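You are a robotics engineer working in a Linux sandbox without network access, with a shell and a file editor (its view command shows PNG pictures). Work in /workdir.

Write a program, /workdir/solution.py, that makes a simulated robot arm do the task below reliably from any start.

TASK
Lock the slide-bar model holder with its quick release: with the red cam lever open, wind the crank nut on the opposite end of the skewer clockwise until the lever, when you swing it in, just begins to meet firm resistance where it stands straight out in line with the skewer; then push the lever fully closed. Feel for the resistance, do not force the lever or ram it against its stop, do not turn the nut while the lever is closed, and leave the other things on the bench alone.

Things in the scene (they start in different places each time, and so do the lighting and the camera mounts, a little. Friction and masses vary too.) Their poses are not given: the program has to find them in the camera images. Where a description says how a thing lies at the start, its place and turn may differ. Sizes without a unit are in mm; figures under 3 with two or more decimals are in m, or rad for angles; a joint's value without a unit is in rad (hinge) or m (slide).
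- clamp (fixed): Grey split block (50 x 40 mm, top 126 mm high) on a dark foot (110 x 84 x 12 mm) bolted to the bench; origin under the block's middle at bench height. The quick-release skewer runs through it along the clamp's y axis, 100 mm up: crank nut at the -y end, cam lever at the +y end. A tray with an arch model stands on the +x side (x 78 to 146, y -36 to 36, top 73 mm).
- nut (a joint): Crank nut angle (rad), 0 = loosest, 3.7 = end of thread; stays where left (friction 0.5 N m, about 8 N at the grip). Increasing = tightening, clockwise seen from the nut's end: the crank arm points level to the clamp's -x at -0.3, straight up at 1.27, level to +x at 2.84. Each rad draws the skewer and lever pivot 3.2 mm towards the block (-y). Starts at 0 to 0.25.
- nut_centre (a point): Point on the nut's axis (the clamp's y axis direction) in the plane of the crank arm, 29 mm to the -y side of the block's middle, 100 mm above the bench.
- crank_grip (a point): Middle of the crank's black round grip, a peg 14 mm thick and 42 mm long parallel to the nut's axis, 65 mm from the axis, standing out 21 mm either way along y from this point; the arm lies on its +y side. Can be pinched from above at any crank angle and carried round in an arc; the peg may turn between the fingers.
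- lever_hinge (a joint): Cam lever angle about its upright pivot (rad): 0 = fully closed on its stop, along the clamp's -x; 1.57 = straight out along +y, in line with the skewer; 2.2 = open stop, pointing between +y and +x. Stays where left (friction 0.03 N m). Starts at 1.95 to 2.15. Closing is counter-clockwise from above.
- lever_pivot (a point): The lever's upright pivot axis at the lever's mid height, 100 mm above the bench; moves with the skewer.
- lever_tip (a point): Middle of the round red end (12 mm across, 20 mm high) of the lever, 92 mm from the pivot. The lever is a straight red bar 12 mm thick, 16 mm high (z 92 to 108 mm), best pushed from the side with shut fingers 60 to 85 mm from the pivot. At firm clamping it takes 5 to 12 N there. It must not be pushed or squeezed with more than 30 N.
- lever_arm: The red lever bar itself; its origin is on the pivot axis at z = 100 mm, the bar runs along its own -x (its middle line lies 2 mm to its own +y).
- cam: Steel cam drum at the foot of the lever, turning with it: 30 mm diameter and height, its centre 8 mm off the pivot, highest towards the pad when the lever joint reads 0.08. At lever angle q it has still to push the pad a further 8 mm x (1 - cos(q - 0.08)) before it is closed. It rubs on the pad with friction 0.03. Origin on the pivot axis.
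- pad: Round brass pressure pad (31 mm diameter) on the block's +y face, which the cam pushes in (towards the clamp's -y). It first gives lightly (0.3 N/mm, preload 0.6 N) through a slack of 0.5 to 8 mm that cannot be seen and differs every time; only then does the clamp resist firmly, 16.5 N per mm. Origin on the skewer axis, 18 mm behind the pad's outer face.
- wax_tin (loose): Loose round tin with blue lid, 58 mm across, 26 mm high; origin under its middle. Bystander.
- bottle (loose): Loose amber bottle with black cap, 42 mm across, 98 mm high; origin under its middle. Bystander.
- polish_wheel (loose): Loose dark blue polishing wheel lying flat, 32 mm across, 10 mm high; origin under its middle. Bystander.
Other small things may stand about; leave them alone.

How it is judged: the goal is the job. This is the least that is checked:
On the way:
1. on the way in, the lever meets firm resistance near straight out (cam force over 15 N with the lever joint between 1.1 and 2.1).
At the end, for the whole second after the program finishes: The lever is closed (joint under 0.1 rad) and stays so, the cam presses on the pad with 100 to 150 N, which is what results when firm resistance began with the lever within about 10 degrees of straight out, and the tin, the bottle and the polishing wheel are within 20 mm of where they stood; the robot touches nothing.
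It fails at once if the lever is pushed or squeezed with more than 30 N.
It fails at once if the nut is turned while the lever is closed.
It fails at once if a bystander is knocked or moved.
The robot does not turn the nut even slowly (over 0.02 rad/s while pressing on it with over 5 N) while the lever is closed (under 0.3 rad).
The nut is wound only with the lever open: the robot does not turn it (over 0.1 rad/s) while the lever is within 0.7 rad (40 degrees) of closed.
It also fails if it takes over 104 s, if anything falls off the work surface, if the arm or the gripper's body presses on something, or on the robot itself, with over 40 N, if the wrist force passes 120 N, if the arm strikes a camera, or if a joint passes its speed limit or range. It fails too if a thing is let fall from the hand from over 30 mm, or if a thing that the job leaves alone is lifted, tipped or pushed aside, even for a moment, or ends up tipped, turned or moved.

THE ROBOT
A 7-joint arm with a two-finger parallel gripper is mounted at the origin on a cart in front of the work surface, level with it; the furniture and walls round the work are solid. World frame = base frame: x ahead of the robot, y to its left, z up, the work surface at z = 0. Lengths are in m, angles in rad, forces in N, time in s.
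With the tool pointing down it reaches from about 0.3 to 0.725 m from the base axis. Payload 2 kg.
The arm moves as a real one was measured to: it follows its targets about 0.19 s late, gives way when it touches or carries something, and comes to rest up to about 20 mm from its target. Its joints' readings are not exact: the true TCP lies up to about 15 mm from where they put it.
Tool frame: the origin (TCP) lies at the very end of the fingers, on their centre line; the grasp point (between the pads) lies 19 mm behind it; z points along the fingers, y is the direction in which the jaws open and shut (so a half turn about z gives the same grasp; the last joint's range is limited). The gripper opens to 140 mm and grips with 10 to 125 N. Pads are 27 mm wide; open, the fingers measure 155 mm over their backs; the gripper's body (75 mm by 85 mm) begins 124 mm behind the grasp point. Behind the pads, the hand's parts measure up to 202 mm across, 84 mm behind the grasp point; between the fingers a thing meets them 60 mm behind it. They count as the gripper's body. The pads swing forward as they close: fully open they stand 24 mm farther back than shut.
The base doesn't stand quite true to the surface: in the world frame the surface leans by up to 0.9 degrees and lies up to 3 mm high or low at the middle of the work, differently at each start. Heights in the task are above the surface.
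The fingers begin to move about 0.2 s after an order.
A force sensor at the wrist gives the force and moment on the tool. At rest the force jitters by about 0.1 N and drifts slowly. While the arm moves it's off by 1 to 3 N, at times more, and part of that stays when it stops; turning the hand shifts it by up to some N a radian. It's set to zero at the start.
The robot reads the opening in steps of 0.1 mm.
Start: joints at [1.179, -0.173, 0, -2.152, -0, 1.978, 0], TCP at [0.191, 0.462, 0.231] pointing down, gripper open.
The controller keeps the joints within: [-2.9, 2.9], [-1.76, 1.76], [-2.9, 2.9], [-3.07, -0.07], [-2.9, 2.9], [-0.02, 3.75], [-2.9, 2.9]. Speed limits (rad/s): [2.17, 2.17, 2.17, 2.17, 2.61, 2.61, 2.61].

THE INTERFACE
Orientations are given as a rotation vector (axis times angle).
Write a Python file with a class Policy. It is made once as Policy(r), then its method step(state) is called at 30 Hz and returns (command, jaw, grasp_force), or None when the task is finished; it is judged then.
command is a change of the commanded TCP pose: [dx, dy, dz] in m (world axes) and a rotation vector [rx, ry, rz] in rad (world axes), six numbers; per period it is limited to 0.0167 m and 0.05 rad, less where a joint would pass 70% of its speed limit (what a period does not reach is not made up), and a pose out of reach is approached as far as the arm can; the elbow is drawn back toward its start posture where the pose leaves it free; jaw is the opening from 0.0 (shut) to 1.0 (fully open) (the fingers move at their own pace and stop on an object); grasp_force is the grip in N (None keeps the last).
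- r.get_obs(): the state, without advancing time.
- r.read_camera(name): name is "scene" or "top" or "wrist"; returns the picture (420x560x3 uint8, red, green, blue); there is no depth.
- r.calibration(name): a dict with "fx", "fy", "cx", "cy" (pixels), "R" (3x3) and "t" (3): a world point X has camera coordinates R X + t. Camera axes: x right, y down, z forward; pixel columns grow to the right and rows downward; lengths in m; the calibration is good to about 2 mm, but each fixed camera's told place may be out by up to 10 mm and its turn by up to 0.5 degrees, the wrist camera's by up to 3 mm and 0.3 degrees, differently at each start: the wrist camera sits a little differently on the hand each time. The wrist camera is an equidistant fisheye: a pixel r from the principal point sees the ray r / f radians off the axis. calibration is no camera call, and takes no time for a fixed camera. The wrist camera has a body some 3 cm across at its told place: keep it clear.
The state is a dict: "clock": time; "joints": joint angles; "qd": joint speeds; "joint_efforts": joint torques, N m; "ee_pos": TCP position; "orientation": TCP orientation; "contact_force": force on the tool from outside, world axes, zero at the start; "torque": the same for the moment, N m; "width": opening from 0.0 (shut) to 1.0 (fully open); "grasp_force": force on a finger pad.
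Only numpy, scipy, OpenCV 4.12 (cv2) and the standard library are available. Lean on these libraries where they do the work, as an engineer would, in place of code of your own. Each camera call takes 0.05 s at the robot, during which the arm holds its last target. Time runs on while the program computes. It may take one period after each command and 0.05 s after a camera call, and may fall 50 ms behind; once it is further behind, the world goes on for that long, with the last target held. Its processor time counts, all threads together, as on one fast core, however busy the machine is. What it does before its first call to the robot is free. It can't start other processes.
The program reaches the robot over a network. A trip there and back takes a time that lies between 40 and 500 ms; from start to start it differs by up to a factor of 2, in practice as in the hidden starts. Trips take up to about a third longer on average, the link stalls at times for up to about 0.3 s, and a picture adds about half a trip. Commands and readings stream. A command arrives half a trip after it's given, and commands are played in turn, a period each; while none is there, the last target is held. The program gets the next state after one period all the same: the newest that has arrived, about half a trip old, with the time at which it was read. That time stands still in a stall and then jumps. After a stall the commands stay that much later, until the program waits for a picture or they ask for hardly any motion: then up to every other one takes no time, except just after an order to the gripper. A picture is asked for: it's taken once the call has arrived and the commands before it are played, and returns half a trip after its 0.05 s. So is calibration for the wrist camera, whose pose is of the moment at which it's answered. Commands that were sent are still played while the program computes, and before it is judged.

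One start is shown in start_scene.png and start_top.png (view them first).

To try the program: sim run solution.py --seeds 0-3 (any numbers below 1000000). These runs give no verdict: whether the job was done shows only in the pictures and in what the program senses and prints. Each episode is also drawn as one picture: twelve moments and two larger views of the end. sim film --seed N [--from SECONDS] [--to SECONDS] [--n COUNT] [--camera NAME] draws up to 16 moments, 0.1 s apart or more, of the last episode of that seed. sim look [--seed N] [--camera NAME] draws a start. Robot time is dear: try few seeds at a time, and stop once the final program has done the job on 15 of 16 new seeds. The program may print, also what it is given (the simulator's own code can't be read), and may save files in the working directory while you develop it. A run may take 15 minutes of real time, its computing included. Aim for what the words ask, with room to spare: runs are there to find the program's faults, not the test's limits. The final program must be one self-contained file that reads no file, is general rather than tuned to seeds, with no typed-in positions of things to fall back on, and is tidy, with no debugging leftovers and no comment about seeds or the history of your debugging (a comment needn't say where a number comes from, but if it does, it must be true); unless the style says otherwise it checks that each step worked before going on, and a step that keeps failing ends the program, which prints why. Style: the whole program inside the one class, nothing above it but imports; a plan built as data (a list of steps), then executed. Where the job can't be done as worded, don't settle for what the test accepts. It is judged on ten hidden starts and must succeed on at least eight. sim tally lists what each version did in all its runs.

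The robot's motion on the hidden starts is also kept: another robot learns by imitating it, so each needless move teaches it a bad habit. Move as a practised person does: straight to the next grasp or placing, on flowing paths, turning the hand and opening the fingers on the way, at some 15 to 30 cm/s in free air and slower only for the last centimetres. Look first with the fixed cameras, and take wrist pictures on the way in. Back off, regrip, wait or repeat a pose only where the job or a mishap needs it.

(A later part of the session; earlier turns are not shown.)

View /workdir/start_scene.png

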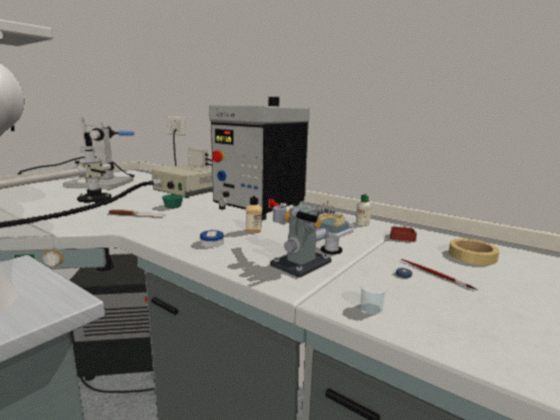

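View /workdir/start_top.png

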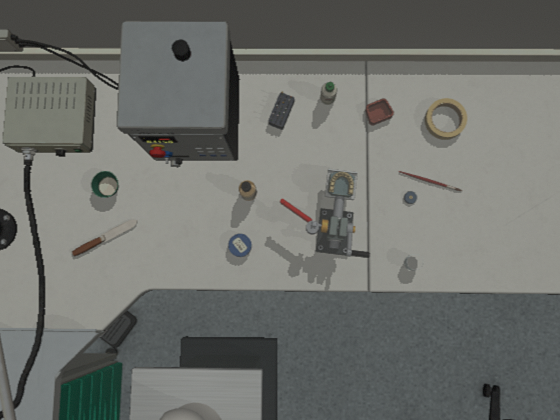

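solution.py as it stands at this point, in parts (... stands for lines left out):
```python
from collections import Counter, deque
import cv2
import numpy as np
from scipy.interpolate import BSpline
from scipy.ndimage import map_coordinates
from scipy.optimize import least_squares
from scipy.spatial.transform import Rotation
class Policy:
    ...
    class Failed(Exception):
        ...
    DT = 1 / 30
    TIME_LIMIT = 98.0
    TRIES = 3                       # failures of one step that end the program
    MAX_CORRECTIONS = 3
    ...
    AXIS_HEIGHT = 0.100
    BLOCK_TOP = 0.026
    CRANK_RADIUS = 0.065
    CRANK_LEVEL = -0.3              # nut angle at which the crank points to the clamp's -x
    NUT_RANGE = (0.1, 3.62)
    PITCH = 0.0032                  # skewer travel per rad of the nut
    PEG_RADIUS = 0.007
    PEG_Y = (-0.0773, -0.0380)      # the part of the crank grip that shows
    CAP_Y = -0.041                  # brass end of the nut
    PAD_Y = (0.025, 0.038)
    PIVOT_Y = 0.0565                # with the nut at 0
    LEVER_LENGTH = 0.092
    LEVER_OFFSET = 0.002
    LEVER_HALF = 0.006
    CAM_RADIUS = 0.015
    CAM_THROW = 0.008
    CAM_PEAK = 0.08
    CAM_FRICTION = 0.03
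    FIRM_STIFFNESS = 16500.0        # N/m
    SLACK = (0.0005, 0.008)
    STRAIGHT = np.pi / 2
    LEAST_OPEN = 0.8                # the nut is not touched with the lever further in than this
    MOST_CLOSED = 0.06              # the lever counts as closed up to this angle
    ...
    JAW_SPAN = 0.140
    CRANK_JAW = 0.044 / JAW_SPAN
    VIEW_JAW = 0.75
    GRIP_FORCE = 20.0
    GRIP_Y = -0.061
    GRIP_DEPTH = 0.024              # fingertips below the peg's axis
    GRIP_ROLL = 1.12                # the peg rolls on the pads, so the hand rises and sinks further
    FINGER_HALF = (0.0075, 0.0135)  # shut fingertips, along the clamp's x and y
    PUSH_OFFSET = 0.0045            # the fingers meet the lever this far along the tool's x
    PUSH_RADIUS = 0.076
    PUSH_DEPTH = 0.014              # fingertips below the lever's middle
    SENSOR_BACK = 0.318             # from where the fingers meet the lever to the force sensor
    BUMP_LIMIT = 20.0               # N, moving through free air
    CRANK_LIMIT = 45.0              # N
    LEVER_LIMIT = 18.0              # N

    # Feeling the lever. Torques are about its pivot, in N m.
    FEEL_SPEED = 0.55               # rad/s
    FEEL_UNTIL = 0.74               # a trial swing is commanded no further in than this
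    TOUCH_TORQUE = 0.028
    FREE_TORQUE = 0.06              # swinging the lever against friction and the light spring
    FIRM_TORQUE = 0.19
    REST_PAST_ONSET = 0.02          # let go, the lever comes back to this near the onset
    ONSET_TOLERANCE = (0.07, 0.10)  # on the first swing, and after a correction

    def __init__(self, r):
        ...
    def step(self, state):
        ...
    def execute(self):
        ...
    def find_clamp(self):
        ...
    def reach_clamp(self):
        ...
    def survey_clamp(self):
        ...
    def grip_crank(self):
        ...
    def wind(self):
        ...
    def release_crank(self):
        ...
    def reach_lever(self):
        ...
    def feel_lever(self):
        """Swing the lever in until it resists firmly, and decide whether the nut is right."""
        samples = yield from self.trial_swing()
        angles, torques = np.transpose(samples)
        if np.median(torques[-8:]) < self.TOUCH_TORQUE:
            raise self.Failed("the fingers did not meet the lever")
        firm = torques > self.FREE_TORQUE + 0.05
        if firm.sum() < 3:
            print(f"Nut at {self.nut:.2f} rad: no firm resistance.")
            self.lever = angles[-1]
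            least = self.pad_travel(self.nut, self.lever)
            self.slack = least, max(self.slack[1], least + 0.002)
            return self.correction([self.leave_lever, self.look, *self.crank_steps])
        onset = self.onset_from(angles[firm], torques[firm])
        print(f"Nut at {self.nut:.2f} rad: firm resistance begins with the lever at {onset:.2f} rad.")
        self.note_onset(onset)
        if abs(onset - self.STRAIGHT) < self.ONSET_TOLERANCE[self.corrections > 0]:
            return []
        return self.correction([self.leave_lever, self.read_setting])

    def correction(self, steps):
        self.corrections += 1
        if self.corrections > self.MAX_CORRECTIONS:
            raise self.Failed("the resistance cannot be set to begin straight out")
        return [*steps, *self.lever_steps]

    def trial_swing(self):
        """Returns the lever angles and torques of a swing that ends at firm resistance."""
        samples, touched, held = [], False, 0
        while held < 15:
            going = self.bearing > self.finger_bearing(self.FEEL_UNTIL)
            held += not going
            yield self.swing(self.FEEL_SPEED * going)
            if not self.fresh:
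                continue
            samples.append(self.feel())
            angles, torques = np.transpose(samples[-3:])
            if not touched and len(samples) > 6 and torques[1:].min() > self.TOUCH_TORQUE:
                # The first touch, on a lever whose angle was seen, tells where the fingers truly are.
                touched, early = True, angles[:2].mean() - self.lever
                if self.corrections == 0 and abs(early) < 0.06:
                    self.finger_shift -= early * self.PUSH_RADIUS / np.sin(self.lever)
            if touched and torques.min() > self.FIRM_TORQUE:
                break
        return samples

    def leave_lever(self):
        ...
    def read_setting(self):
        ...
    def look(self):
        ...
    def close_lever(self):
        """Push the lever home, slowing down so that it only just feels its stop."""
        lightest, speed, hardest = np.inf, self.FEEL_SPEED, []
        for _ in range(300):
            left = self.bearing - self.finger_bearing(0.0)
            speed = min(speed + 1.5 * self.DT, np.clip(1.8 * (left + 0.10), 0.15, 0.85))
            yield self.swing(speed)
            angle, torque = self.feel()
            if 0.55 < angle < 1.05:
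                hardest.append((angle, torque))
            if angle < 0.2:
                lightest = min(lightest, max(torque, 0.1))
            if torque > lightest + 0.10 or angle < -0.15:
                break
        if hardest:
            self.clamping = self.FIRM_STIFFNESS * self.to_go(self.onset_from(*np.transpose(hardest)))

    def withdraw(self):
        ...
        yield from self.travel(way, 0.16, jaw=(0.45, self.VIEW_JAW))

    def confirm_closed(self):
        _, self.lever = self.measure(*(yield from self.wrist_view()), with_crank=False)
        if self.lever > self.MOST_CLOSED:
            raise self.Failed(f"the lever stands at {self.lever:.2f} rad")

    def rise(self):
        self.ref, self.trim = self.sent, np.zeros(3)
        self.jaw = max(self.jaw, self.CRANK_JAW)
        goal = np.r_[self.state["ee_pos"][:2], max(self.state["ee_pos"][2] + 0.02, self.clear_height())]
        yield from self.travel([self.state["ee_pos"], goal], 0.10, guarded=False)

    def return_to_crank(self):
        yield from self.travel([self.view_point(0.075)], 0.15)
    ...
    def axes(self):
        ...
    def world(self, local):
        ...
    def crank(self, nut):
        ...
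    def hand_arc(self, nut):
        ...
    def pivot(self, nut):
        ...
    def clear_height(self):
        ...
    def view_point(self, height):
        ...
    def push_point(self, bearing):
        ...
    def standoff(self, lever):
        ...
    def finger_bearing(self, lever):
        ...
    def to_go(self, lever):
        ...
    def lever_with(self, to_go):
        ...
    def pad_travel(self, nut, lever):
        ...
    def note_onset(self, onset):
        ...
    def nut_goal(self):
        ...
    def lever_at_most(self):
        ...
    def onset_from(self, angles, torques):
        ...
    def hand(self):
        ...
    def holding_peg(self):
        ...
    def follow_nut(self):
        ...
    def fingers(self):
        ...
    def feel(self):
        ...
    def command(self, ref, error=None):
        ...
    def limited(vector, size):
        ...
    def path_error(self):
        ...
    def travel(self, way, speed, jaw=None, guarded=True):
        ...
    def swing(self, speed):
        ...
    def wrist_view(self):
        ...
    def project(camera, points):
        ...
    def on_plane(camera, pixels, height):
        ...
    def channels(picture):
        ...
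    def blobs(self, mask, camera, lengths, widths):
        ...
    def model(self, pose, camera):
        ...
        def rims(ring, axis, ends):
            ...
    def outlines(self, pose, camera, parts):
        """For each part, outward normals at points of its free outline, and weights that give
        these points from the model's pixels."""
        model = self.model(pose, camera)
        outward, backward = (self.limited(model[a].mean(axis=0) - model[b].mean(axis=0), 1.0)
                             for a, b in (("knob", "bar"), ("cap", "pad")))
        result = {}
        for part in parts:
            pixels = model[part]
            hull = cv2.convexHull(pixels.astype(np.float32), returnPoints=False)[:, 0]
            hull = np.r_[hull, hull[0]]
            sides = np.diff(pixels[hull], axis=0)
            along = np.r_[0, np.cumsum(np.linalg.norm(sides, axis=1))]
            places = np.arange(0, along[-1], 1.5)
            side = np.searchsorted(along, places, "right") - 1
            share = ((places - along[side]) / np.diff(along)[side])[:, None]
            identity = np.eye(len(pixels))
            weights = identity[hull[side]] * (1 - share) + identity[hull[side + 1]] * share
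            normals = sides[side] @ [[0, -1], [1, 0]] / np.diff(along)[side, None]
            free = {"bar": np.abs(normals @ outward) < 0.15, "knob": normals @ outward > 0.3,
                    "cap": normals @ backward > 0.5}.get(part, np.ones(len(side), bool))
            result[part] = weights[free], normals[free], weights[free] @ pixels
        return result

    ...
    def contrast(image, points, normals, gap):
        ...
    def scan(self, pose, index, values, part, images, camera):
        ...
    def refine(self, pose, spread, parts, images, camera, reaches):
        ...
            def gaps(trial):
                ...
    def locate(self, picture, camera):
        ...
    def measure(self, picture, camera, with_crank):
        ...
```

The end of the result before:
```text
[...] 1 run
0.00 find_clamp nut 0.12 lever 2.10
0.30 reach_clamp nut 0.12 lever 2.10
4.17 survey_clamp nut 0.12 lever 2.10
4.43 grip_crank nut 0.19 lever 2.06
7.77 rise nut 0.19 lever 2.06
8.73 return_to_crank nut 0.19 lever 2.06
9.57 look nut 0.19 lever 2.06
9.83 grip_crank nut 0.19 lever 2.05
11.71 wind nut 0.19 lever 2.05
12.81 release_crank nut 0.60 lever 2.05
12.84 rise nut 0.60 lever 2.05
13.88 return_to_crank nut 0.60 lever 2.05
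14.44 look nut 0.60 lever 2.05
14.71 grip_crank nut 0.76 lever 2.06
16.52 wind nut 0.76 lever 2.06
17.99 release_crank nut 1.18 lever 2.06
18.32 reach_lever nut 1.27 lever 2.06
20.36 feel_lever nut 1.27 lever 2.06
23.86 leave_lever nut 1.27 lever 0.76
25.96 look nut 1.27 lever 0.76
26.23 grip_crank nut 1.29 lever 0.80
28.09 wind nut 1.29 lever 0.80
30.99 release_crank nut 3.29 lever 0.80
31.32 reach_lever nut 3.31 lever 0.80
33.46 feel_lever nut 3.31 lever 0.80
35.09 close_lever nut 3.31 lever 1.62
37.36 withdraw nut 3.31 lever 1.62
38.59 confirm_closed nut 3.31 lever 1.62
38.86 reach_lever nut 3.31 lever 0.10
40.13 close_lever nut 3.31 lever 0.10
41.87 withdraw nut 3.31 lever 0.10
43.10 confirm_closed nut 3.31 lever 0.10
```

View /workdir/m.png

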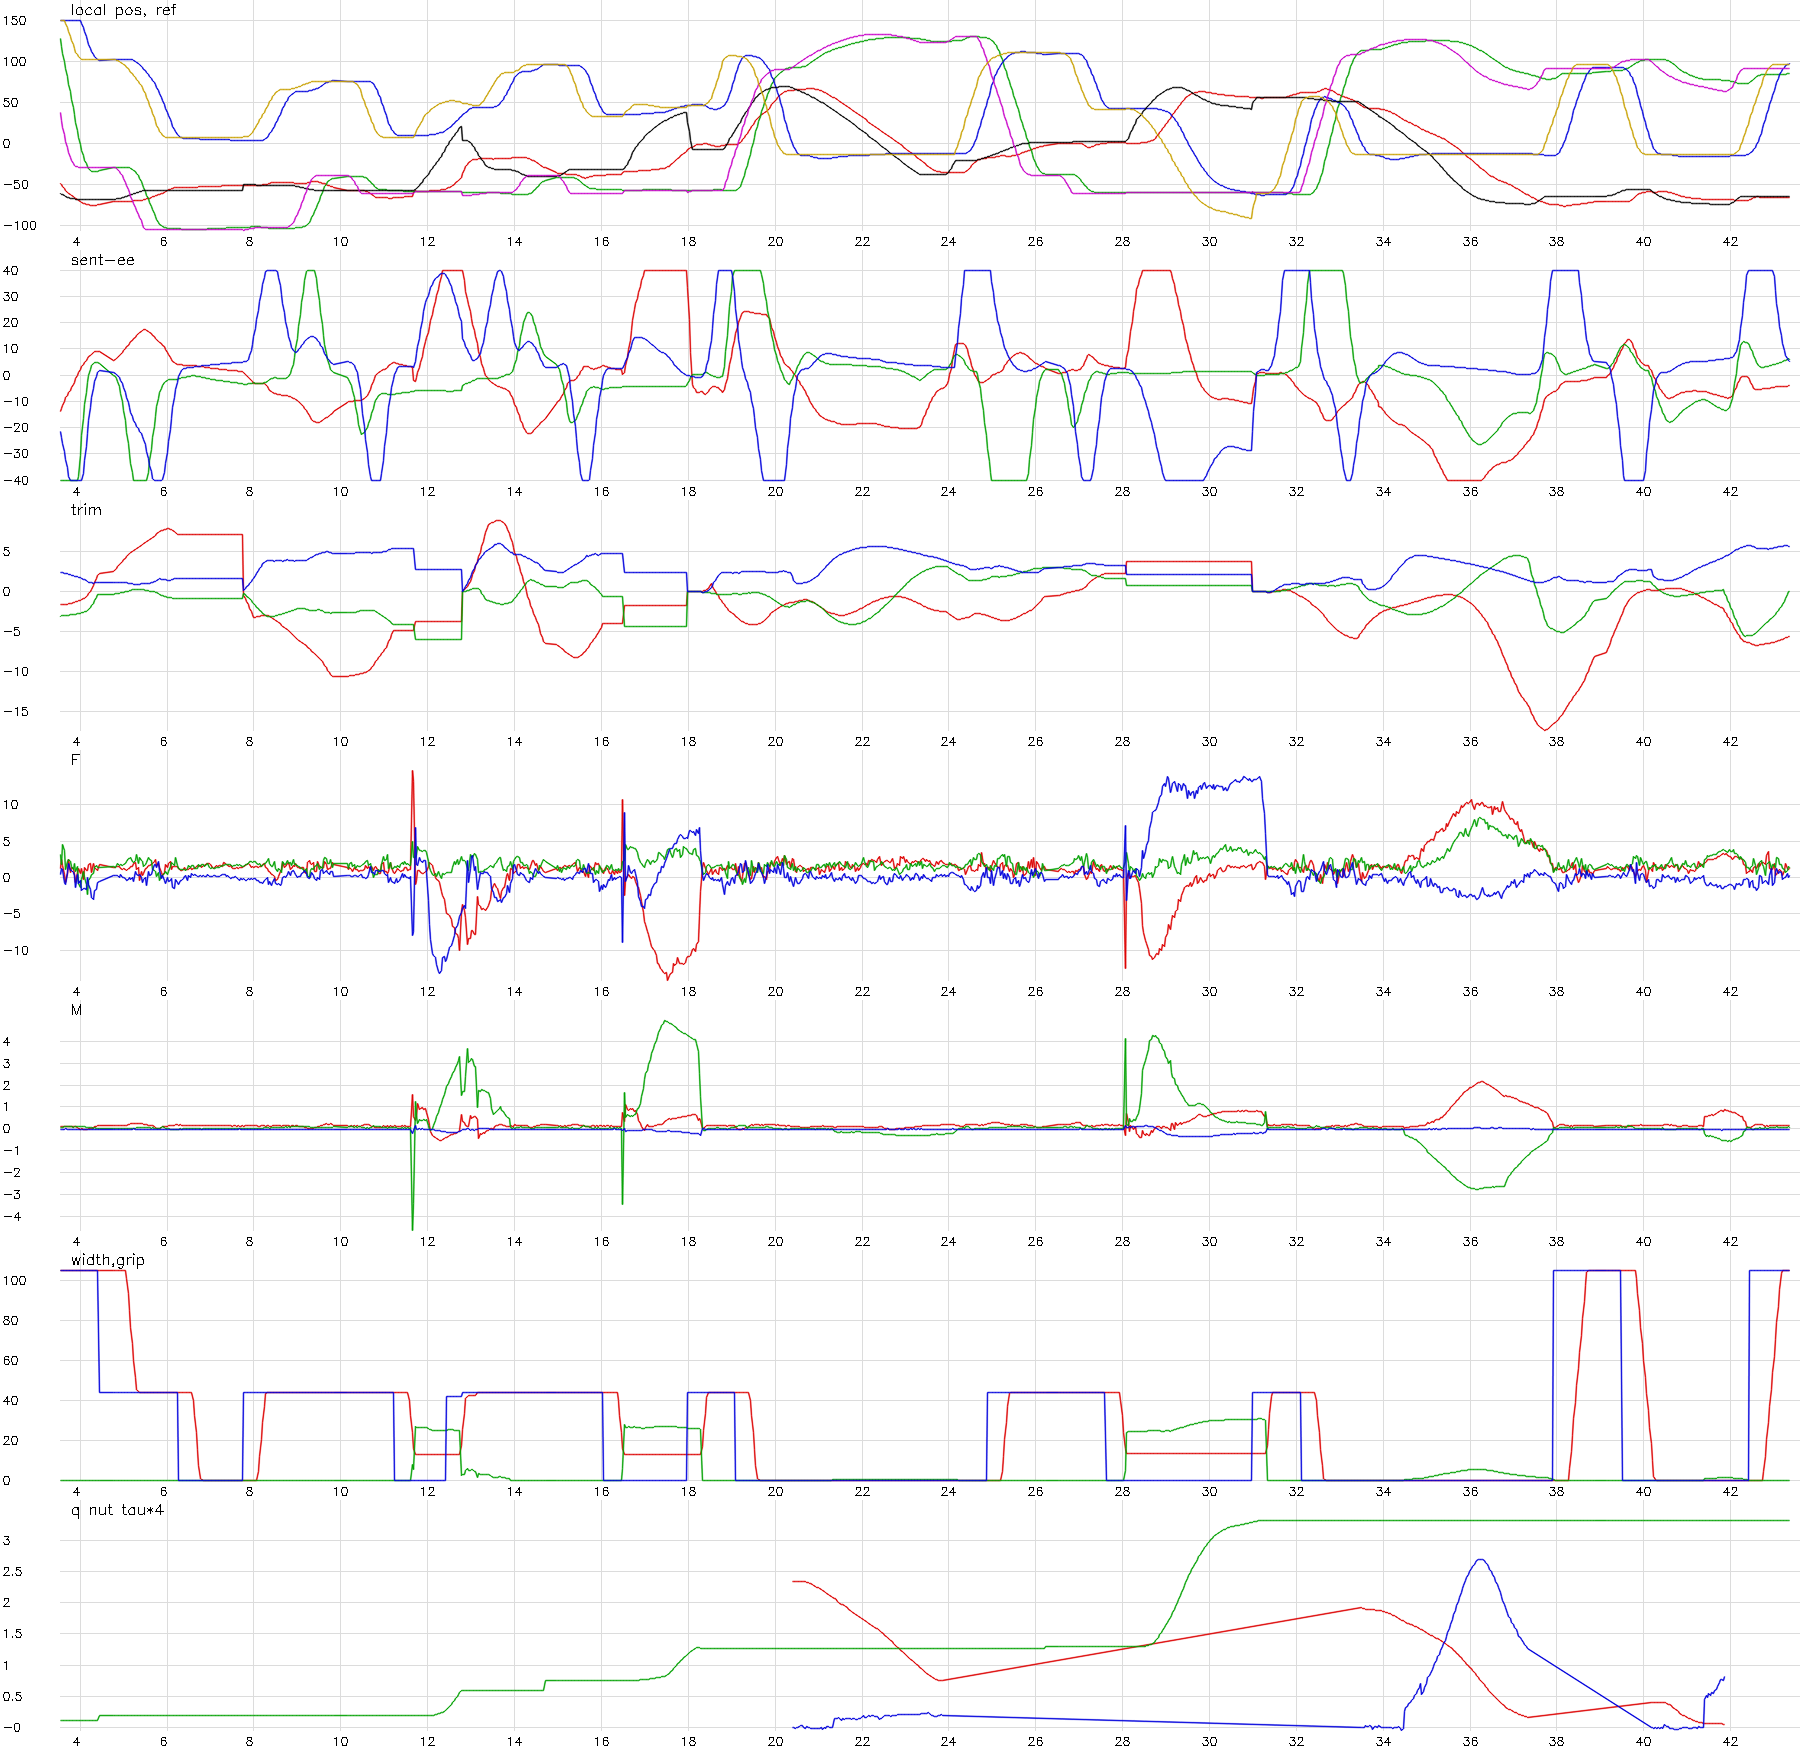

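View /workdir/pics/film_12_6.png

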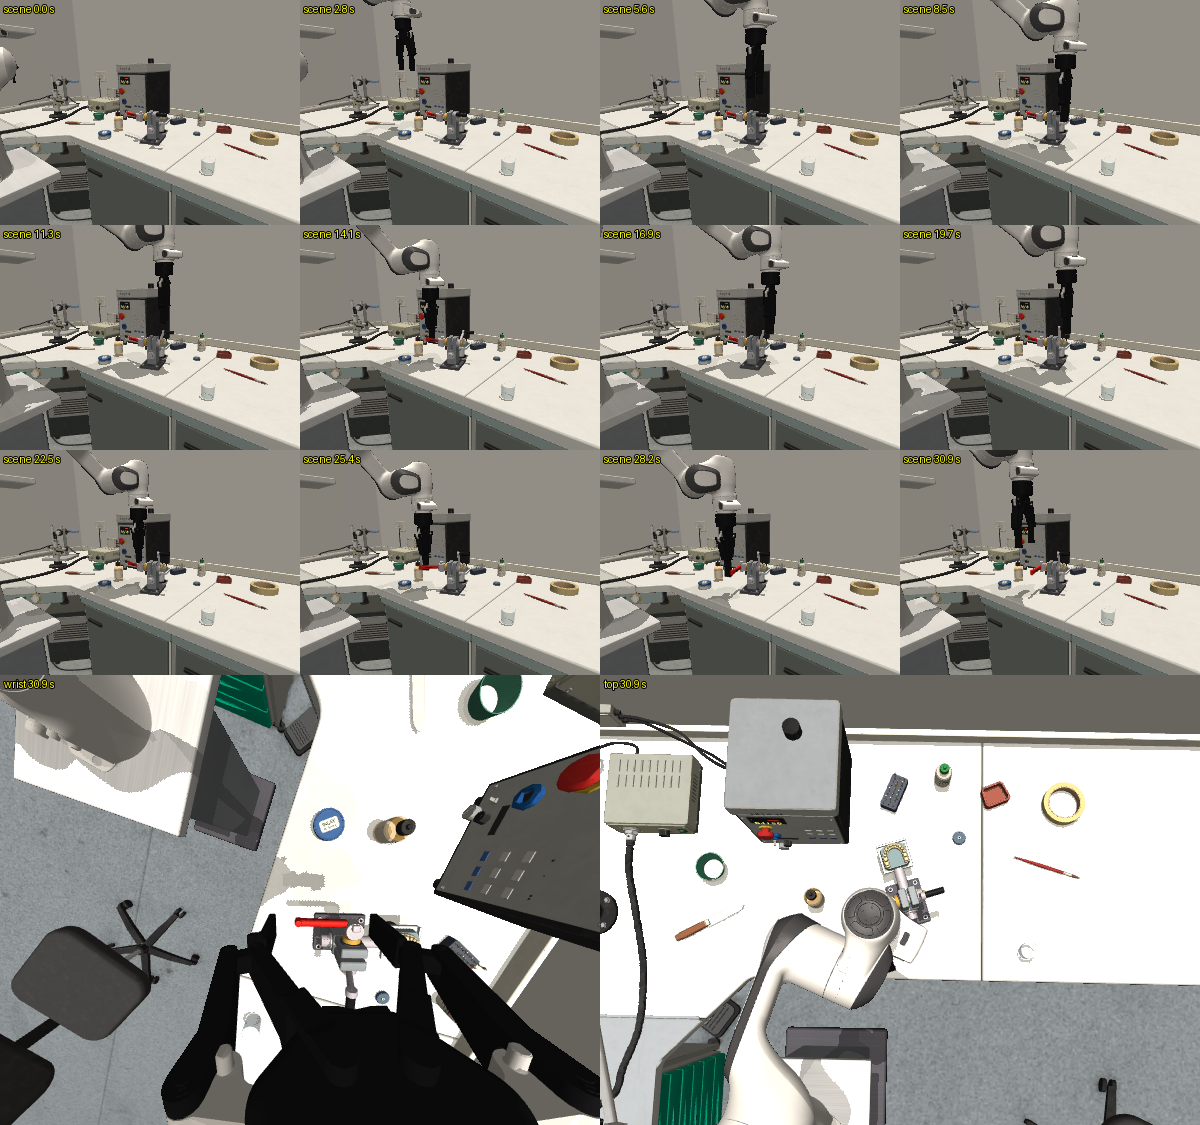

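```bash
cd /workdir; python3 - <<'E'
s=open('solution.py').read()
def rep(a,b):
    global s
    assert s.count(a)==1,a
    s=s.replace(a,b)
rep('FEEL_UNTIL = 0.74 ','FEEL_UNTIL = 0.82 ')
rep('max(torque, 0.1))','max(torque, 0.14))')
rep('if self.corrections == 0 and abs(early) < 0.06:','if self.corrections == 0 and abs(early) < 0.06 and angles[0] - angles[1] < 0.035:')
rep('''        samples = yield from self.trial_swing()
        angles, torques = np.transpose(samples)
''','''        angles, torques = np.transpose((yield from self.trial_swing()))
''')
rep('''    def correction(self, steps):
''','''    def correction(self, steps):
        """The given steps followed by another feel of the lever, unless that is one round too many."""
''')
rep('''    def rise(self):
''','''    def rise(self):
        """After a mishap: straight up, with the fingers open."""
''')
rep('''        outward, backward = (self.limited(model[a].mean(axis=0) - model[b].mean(axis=0), 1.0)
''','''        outward, backward = (self.limited(model[a].mean(axis=0) - model[b].mean(axis=0), 1.0)
''')
open('solution.py','w').write(s)
E
sed -n 1,345p solution.py; sim run solution.py --seeds 200-203
```

```text
from collections import Counter, deque

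import cv2
import numpy as np
from scipy.interpolate import BSpline
from scipy.ndimage import map_coordinates
from scipy.optimize import least_squares
from scipy.spatial.transform import Rotation


class Policy:
    """Locks the quick release.

    The nut is first wound to suit the middle of the pad's unknown slack. The lever is then
    swung in, feeling for the angle at which firm resistance begins (the "onset"). If that is
    straight out, the same stroke goes on to close it; if not, the lever is let back, the nut is
    corrected by what the cam's shape calls for, and the lever is felt again.

    Lengths are in m. "Local" points are in the clamp's axes, measured from the point of the
    skewer axis in the middle of the block. At the clamp the hand keeps one heading (jaws across
    the crank grip, wrist camera on the lever's side), which keeps the force sensor's offset steady.
    """

    class Failed(Exception):
        """A step did not work."""

    DT = 1 / 30
    TIME_LIMIT = 98.0
    TRIES = 3                       # failures of one step that end the program
    MAX_CORRECTIONS = 3

    # The mechanism.
    AXIS_HEIGHT = 0.100
    BLOCK_TOP = 0.026
    CRANK_RADIUS = 0.065
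    CRANK_LEVEL = -0.3              # nut angle at which the crank points to the clamp's -x
    NUT_RANGE = (0.1, 3.62)
    PITCH = 0.0032                  # skewer travel per rad of the nut
    PEG_RADIUS = 0.007
    PEG_Y = (-0.0773, -0.0380)      # the part of the crank grip that shows
    CAP_Y = -0.041                  # brass end of the nut
    PAD_Y = (0.025, 0.038)
    PIVOT_Y = 0.0565                # with the nut at 0
    LEVER_LENGTH = 0.092
    LEVER_OFFSET = 0.002
    LEVER_HALF = 0.006
    CAM_RADIUS = 0.015
    CAM_THROW = 0.008
    CAM_PEAK = 0.08
    CAM_FRICTION = 0.03
    FIRM_STIFFNESS = 16500.0        # N/m
    SLACK = (0.0005, 0.008)
    STRAIGHT = np.pi / 2
    LEAST_OPEN = 0.8                # the nut is not touched with the lever further in than this
    MOST_CLOSED = 0.06              # the lever counts as closed up to this angle

    # The hand.
    JAW_SPAN = 0.140
    CRANK_JAW = 0.044 / JAW_SPAN
    VIEW_JAW = 0.75
    GRIP_FORCE = 20.0
    GRIP_Y = -0.061
    GRIP_DEPTH = 0.024              # fingertips below the peg's axis
    GRIP_ROLL = 1.12                # the peg rolls on the pads, so the hand rises and sinks further
    FINGER_HALF = (0.0075, 0.0135)  # shut fingertips, along the clamp's x and y
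    PUSH_OFFSET = 0.0045            # the fingers meet the lever this far along the tool's x
    PUSH_RADIUS = 0.076
    PUSH_DEPTH = 0.014              # fingertips below the lever's middle
    SENSOR_BACK = 0.318             # from where the fingers meet the lever to the force sensor
    BUMP_LIMIT = 20.0               # N, moving through free air
    CRANK_LIMIT = 45.0              # N
    LEVER_LIMIT = 18.0              # N

    # Feeling the lever. Torques are about its pivot, in N m.
    FEEL_SPEED = 0.55               # rad/s
    FEEL_UNTIL = 0.82               # a trial swing is commanded no further in than this
    TOUCH_TORQUE = 0.028
    FREE_TORQUE = 0.06              # swinging the lever against friction and the light spring
    FIRM_TORQUE = 0.19
    REST_PAST_ONSET = 0.02          # let go, the lever comes back to this near the onset
    ONSET_TOLERANCE = (0.07, 0.10)  # on the first swing, and after a correction

    def __init__(self, r):
        self.r = r
        self.state = r.get_obs()
        self.fresh = True                           # whether the state is newer than the last one
        self.mount = None                           # the wrist camera in the tool frame

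        self.origin, self.heading = None, None      # the clamp's pose
        self.nut, self.lever = 0.12, 2.05           # mid-range values, until they are seen
        self.slack = self.SLACK                     # bounds on the pad's slack
        self.corrections = 0
        self.clamping = np.nan                      # final cam force, judged from the closing effort
        self.crank_centre = None                    # centre of the hand's arc while it winds
        self.bearing = None                         # commanded bearing of the fingers from the pivot
        self.finger_shift = 0.0                     # correction to the fingers' local x
        self.unloaded = deque(maxlen=6)             # sensor moments just before the lever is touched

        self.jaw = self.state["width"]
        self.ref = self.state["ee_pos"].copy()      # where the TCP should be
        self.trail = deque([self.ref] * 20, maxlen=20)
        self.trim = np.zeros(3)                     # added to ref against the arm's friction
        self.sent, self.sent_turn = self.ref, self.hand()
        x_axis = self.hand().apply([1, 0, 0])
        self.yaw = np.arctan2(x_axis[1], x_axis[0])

        self.crank_steps = [self.grip_crank, self.wind, self.release_crank]
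        self.lever_steps = [self.reach_lever, self.feel_lever]
        self.plan = [self.find_clamp, self.reach_clamp, self.survey_clamp,
                     *self.crank_steps, *self.lever_steps,
                     self.close_lever, self.withdraw, self.confirm_closed]
        look_again = [self.rise, self.return_to_crank, self.look]
        self.recovery = {                           # what comes before another try at a failed step
            self.reach_clamp: [self.rise],
            self.survey_clamp: [self.rise],
            self.read_setting: [self.rise],
            self.look: [self.rise],
            self.grip_crank: look_again,
            self.wind: [self.release_crank, *look_again, self.grip_crank],
            self.reach_lever: look_again,
            self.feel_lever: [self.leave_lever, self.look, self.reach_lever],
            self.close_lever: [self.leave_lever, self.look, *self.lever_steps],
            self.confirm_closed: [self.reach_lever, self.close_lever, self.withdraw],
        }
        self.program = self.execute()

    # ------------------------------------------------------------------ execution

    def step(self, state):
        self.fresh = state["clock"] > self.state["clock"]
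        self.state = state
        if state["clock"] > self.TIME_LIMIT:
            print("Stopped: out of time.")
            return None
        command = next(self.program, None)
        return None if command is None else (command, self.jaw, self.GRIP_FORCE)

    def execute(self):
        """Run the plan. A step yields commands and may return further steps, which come next."""
        failures = Counter()
        while self.plan:
            action = self.plan.pop(0)
            try:
                self.plan[:0] = (yield from action()) or []
            except self.Failed as failure:
                print(f"{action.__name__} failed: {failure}.")
                failures[action] += 1
                if failures[action] == self.TRIES:
                    print(f"Stopped: {action.__name__} keeps failing.")
                    return
                self.plan[:0] = [*self.recovery.get(action, []), action]
        print(f"Done: the lever is closed at {self.lever:.2f} rad, and the effort of closing it "
              f"puts the cam force at about {self.clamping:.0f} N.")

    # ------------------------------------------------------------------ steps

    def find_clamp(self):
        self.locate(self.r.read_camera("top"), dict(self.r.calibration("top"), fisheye=False))
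        wrist = self.r.calibration("wrist")
        self.mount = dict(wrist, R=wrist["R"] @ self.hand().as_matrix(),
                          t=wrist["R"] @ self.state["ee_pos"] + wrist["t"], fisheye=True)
        yield self.command(self.ref)

    def reach_clamp(self):
        """Swing round the base to above the crank, turning the hand on the way."""
        goal = self.view_point(0.100)
        middle = (self.ref + goal) / 2
        middle[:2] *= 1.1 * np.linalg.norm(goal[:2]) / np.linalg.norm(middle[:2])
        middle[2] = self.ref[2] + 0.08
        self.jaw = self.VIEW_JAW
        yield from self.travel([middle, goal + [0, 0, 0.07], goal], 0.29)

    def survey_clamp(self):
        self.locate(*(yield from self.wrist_view()))

    def grip_crank(self):
        if self.lever < self.LEAST_OPEN:
            raise self.Failed("the lever is not open")
        goal = self.world(self.crank(self.nut) + [0, self.GRIP_Y, -self.GRIP_DEPTH])
        self.jaw = self.CRANK_JAW
        yield from self.travel([goal + [0, 0, 0.065], goal + [0, 0, 0.04], goal], 0.15)
        for _ in range(5):
            yield self.command(self.ref, self.path_error())
        self.jaw = 0.0
        for _ in range(45):
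            yield self.command(self.ref)
            if self.state["grasp_force"] > 0.5 * self.GRIP_FORCE:
                break
        if not self.holding_peg():
            raise self.Failed("the crank grip is not between the fingers")

    def wind(self):
        """Carry the peg round. The command leads along the tangent by what the arm gives way."""
        self.crank_centre = self.state["ee_pos"] - self.hand_arc(self.nut)
        self.trim = self.sent - self.state["ee_pos"]
        goal, angle = self.nut_goal(), self.nut
        sense = np.sign(goal - angle)
        lead, speed = 0.0, 0.0
        underway = deque(maxlen=12)                 # steps commanded but not yet to be seen
        history = deque([self.nut], maxlen=7)
        for tick in range(300):
            self.follow_nut()
            history.append(self.nut)
            if not self.holding_peg():
                raise self.Failed("the crank grip slipped out")
            if np.linalg.norm(self.state["contact_force"]) > self.CRANK_LIMIT:
                raise self.Failed("the crank is jammed")
            run_on = history[-1] - history[0]
            if sense * (goal - self.nut - 0.85 * run_on) < 0.02:
                return
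            left = max(sense * (goal - angle), 0.0)
            speed = min(speed + 3.0 * self.DT, 1.2, np.sqrt(3.0 * left))
            underway.append(min(speed * self.DT, left))
            angle += sense * underway[-1]
            behind = (sense * (angle - self.nut) - sum(underway)) * self.CRANK_RADIUS
            if tick < 8:
                lead += 0.08 * self.DT
            elif self.fresh:
                lead = min(lead + 1.2 * self.DT * (behind if left > 1e-6 else max(behind, 0.013)), 0.045)
            tangent = self.axes().apply(self.crank(angle + sense * np.pi / 2)) / self.CRANK_RADIUS
            yield self.command(self.crank_centre + self.hand_arc(angle) + lead * tangent)
        raise self.Failed("the nut did not reach its setting")

    def release_crank(self):
        """Take the load off the arm while the fingers open."""
        self.jaw = self.CRANK_JAW
        self.trim = np.zeros(3)
        start, rest = self.sent, self.state["ee_pos"]
        for tick in range(1, 45):
            yield self.command(start + (rest - start) * min(tick / 4, 1.0))
            if self.state["width"] * self.JAW_SPAN > 2 * self.PEG_RADIUS + 0.002:
                return
            self.follow_nut()
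        raise self.Failed("the fingers did not open")

    def reach_lever(self):
        """Hop over the block to the open side of the lever, shutting the fingers on the way."""
        self.bearing = self.finger_bearing(self.lever_at_most() + 0.33)
        self.unloaded.clear()
        goal = self.push_point(self.bearing)
        lift = np.r_[self.ref[:2], max(self.clear_height() + 0.01, self.ref[2])]
        way = [(self.ref + 2 * lift) / 3, lift, np.r_[goal[:2], self.clear_height()], goal]
        yield from self.travel(way, 0.19, jaw=(0.35, 0.0))

    def feel_lever(self):
        """Swing the lever in until it resists firmly, and decide whether the nut is right."""
        angles, torques = np.transpose((yield from self.trial_swing()))
        if np.median(torques[-8:]) < self.TOUCH_TORQUE:
            raise self.Failed("the fingers did not meet the lever")
        firm = torques > self.FREE_TORQUE + 0.05
        if firm.sum() < 3:
            print(f"Nut at {self.nut:.2f} rad: no firm resistance.")
            self.lever = angles[-1]
            least = self.pad_travel(self.nut, self.lever)
            self.slack = least, max(self.slack[1], least + 0.002)
            return self.correction([self.leave_lever, self.look, *self.crank_steps])
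        onset = self.onset_from(angles[firm], torques[firm])
        print(f"Nut at {self.nut:.2f} rad: firm resistance begins with the lever at {onset:.2f} rad.")
        self.note_onset(onset)
        if abs(onset - self.STRAIGHT) < self.ONSET_TOLERANCE[self.corrections > 0]:
            return []
        return self.correction([self.leave_lever, self.read_setting])

    def correction(self, steps):
        """The given steps followed by another feel of the lever, unless that is one round too many."""
        self.corrections += 1
        if self.corrections > self.MAX_CORRECTIONS:
            raise self.Failed("the resistance cannot be set to begin straight out")
        return [*steps, *self.lever_steps]

    def trial_swing(self):
        """Returns the lever angles and torques of a swing that ends at firm resistance."""
        samples, touched, held = [], False, 0
        while held < 15:
            going = self.bearing > self.finger_bearing(self.FEEL_UNTIL)
            held += not going
            yield self.swing(self.FEEL_SPEED * going)
            if not self.fresh:
                continue
            samples.append(self.feel())
            angles, torques = np.transpose(samples[-3:])
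            if not touched and len(samples) > 6 and torques[1:].min() > self.TOUCH_TORQUE:
                # The first touch, on a lever whose angle was seen, tells where the fingers truly are.
                touched, early = True, angles[:2].mean() - self.lever
                if self.corrections == 0 and abs(early) < 0.06 and angles[0] - angles[1] < 0.035:
                    self.finger_shift -= early * self.PUSH_RADIUS / np.sin(self.lever)
            if touched and torques.min() > self.FIRM_TORQUE:
                break
        return samples

    def leave_lever(self):
        """Let the cam ease the lever back against the fingers, then hop back to the crank."""
        eased = self.finger_bearing(self.lever_at_most() + 0.25)
        arc = [self.push_point(bearing) for bearing in np.linspace(self.bearing, eased, 4)[1:]]
        goal = self.view_point(0.075)
        way = [*arc, arc[-1] + [0, 0, 0.03], np.r_[arc[-1][:2], goal[2] + 0.005], goal]
        yield from self.travel(way, 0.17, jaw=(0.5, self.CRANK_JAW))

    def read_setting(self):
        """The lever has come to rest at the onset, so seeing it refines what was felt."""
        felt = self.lever
        yield from self.look()
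        if abs(self.lever - felt) < 0.12:
            self.finger_shift += (self.lever - felt) * (self.PUSH_RADIUS - self.FINGER_HALF[1])
            self.note_onset(self.lever + self.REST_PAST_ONSET)
        return self.crank_steps if abs(self.nut_goal() - self.nut) > 0.06 else []

    def look(self):
        self.nut, self.lever = self.measure(*(yield from self.wrist_view()), with_crank=True)

    def close_lever(self):
        """Push the lever home, slowing down so that it only just feels its stop."""
        lightest, speed, hardest = np.inf, self.FEEL_SPEED, []
        for _ in range(300):
            left = self.bearing - self.finger_bearing(0.0)
            speed = min(speed + 1.5 * self.DT, np.clip(1.8 * (left + 0.10), 0.15, 0.85))
            yield self.swing(speed)
            angle, torque = self.feel()
            if 0.55 < angle < 1.05:
                hardest.append((angle, torque))
            if angle < 0.2:
                lightest = min(lightest, max(torque, 0.14))
            if torque > lightest + 0.10 or angle < -0.15:
                break
        if hardest:
            self.clamping = self.FIRM_STIFFNESS * self.to_go(self.onset_from(*np.transpose(hardest)))

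    def withdraw(self):
        away = self.push_point(self.finger_bearing(0.25))
        way = [away, away + [0, 0, 0.04], away + [0, 0, 0.11]]
        yield from self.travel(way, 0.16, jaw=(0.45, self.VIEW_JAW))

    def confirm_closed(self):
        _, self.lever = self.measure(*(yield from self.wrist_view()), with_crank=False)
        if self.lever > self.MOST_CLOSED:
            raise self.Failed(f"the lever stands at {self.lever:.2f} rad")

    def rise(self):
        """After a mishap: straight up, with the fingers open."""
        self.ref, self.trim = self.sent, np.zeros(3)
        self.jaw = max(self.jaw, self.CRANK_JAW)
        goal = np.r_[self.state["ee_pos"][:2], max(self.state["ee_pos"][2] + 0.02, self.clear_height())]
        yield from self.travel([self.state["ee_pos"], goal], 0.10, guarded=False)

    def return_to_crank(self):
seed 200: ran (29.64 s, 0.06 s of it while the program computed)
  peaks (forces smoothed over 0.04 s; joint_speed as a share of its limit): {'wrist_N': 13.96, 'joint_speed': 0.27}
  printed:
    Nut at 2.19 rad: firm resistance begins with the lever at 1.78 rad.
    Nut at 1.80 rad: firm resistance begins with the lever at 1.56 rad.
    Done: the lever is closed at 0.01 rad, and the effort of closing it puts the cam force at about 116 N.
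seed 201: ran (19.06 s, 0.33 s of it while the program computed)
  peaks (forces smoothed over 0.04 s; joint_speed as a share of its limit): {'wrist_N': 16.06, 'joint_speed': 0.27}
  printed:
    Nut at 2.23 rad: firm resistance begins with the lever at 1.63 rad.
    Done: the lever is closed at 0.01 rad, and the effort of closing it puts the cam force at about 131 N.
seed 202: ran (28.39 s, 0.3 s of it while the program computed)
  peaks (forces smoothed over 0.04 s; joint_speed as a share of its limit): {'wrist_N': 14.55, 'joint_speed': 0.23}
  printed:
    Nut at 2.20 rad: firm resistance begins with the lever at 1.79 rad.
    Nut at 1.72 rad: firm resistance begins with the lever at 1.57 rad.
    Done: the lever is closed at 0.01 rad, and the effort of closing it puts the cam force at about 122 N.
seed 203: ran (29.32 s, 0.12 s of it while the program computed)
  peaks (forces smoothed over 0.04 s; joint_speed as a share of its limit): {'wrist_N': 13.85, 'joint_speed': 0.24}
  printed:
    Nut at 2.17 rad: firm resistance begins with the lever at 1.87 rad.
    Nut at 1.44 rad: firm resistance begins with the lever at 1.56 rad.
    Done: the lever is closed at 0.01 rad, and the effort of closing it puts the cam force at about 118 N.
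seed 200 drawn, picture: /workdir/pics/film_17_200.png
seed 201 drawn, picture: /workdir/pics/film_17_201.png
seed 202 drawn, picture: /workdir/pics/film_17_202.png
seed 203 drawn, picture: /workdir/pics/film_17_203.png
4 run
```

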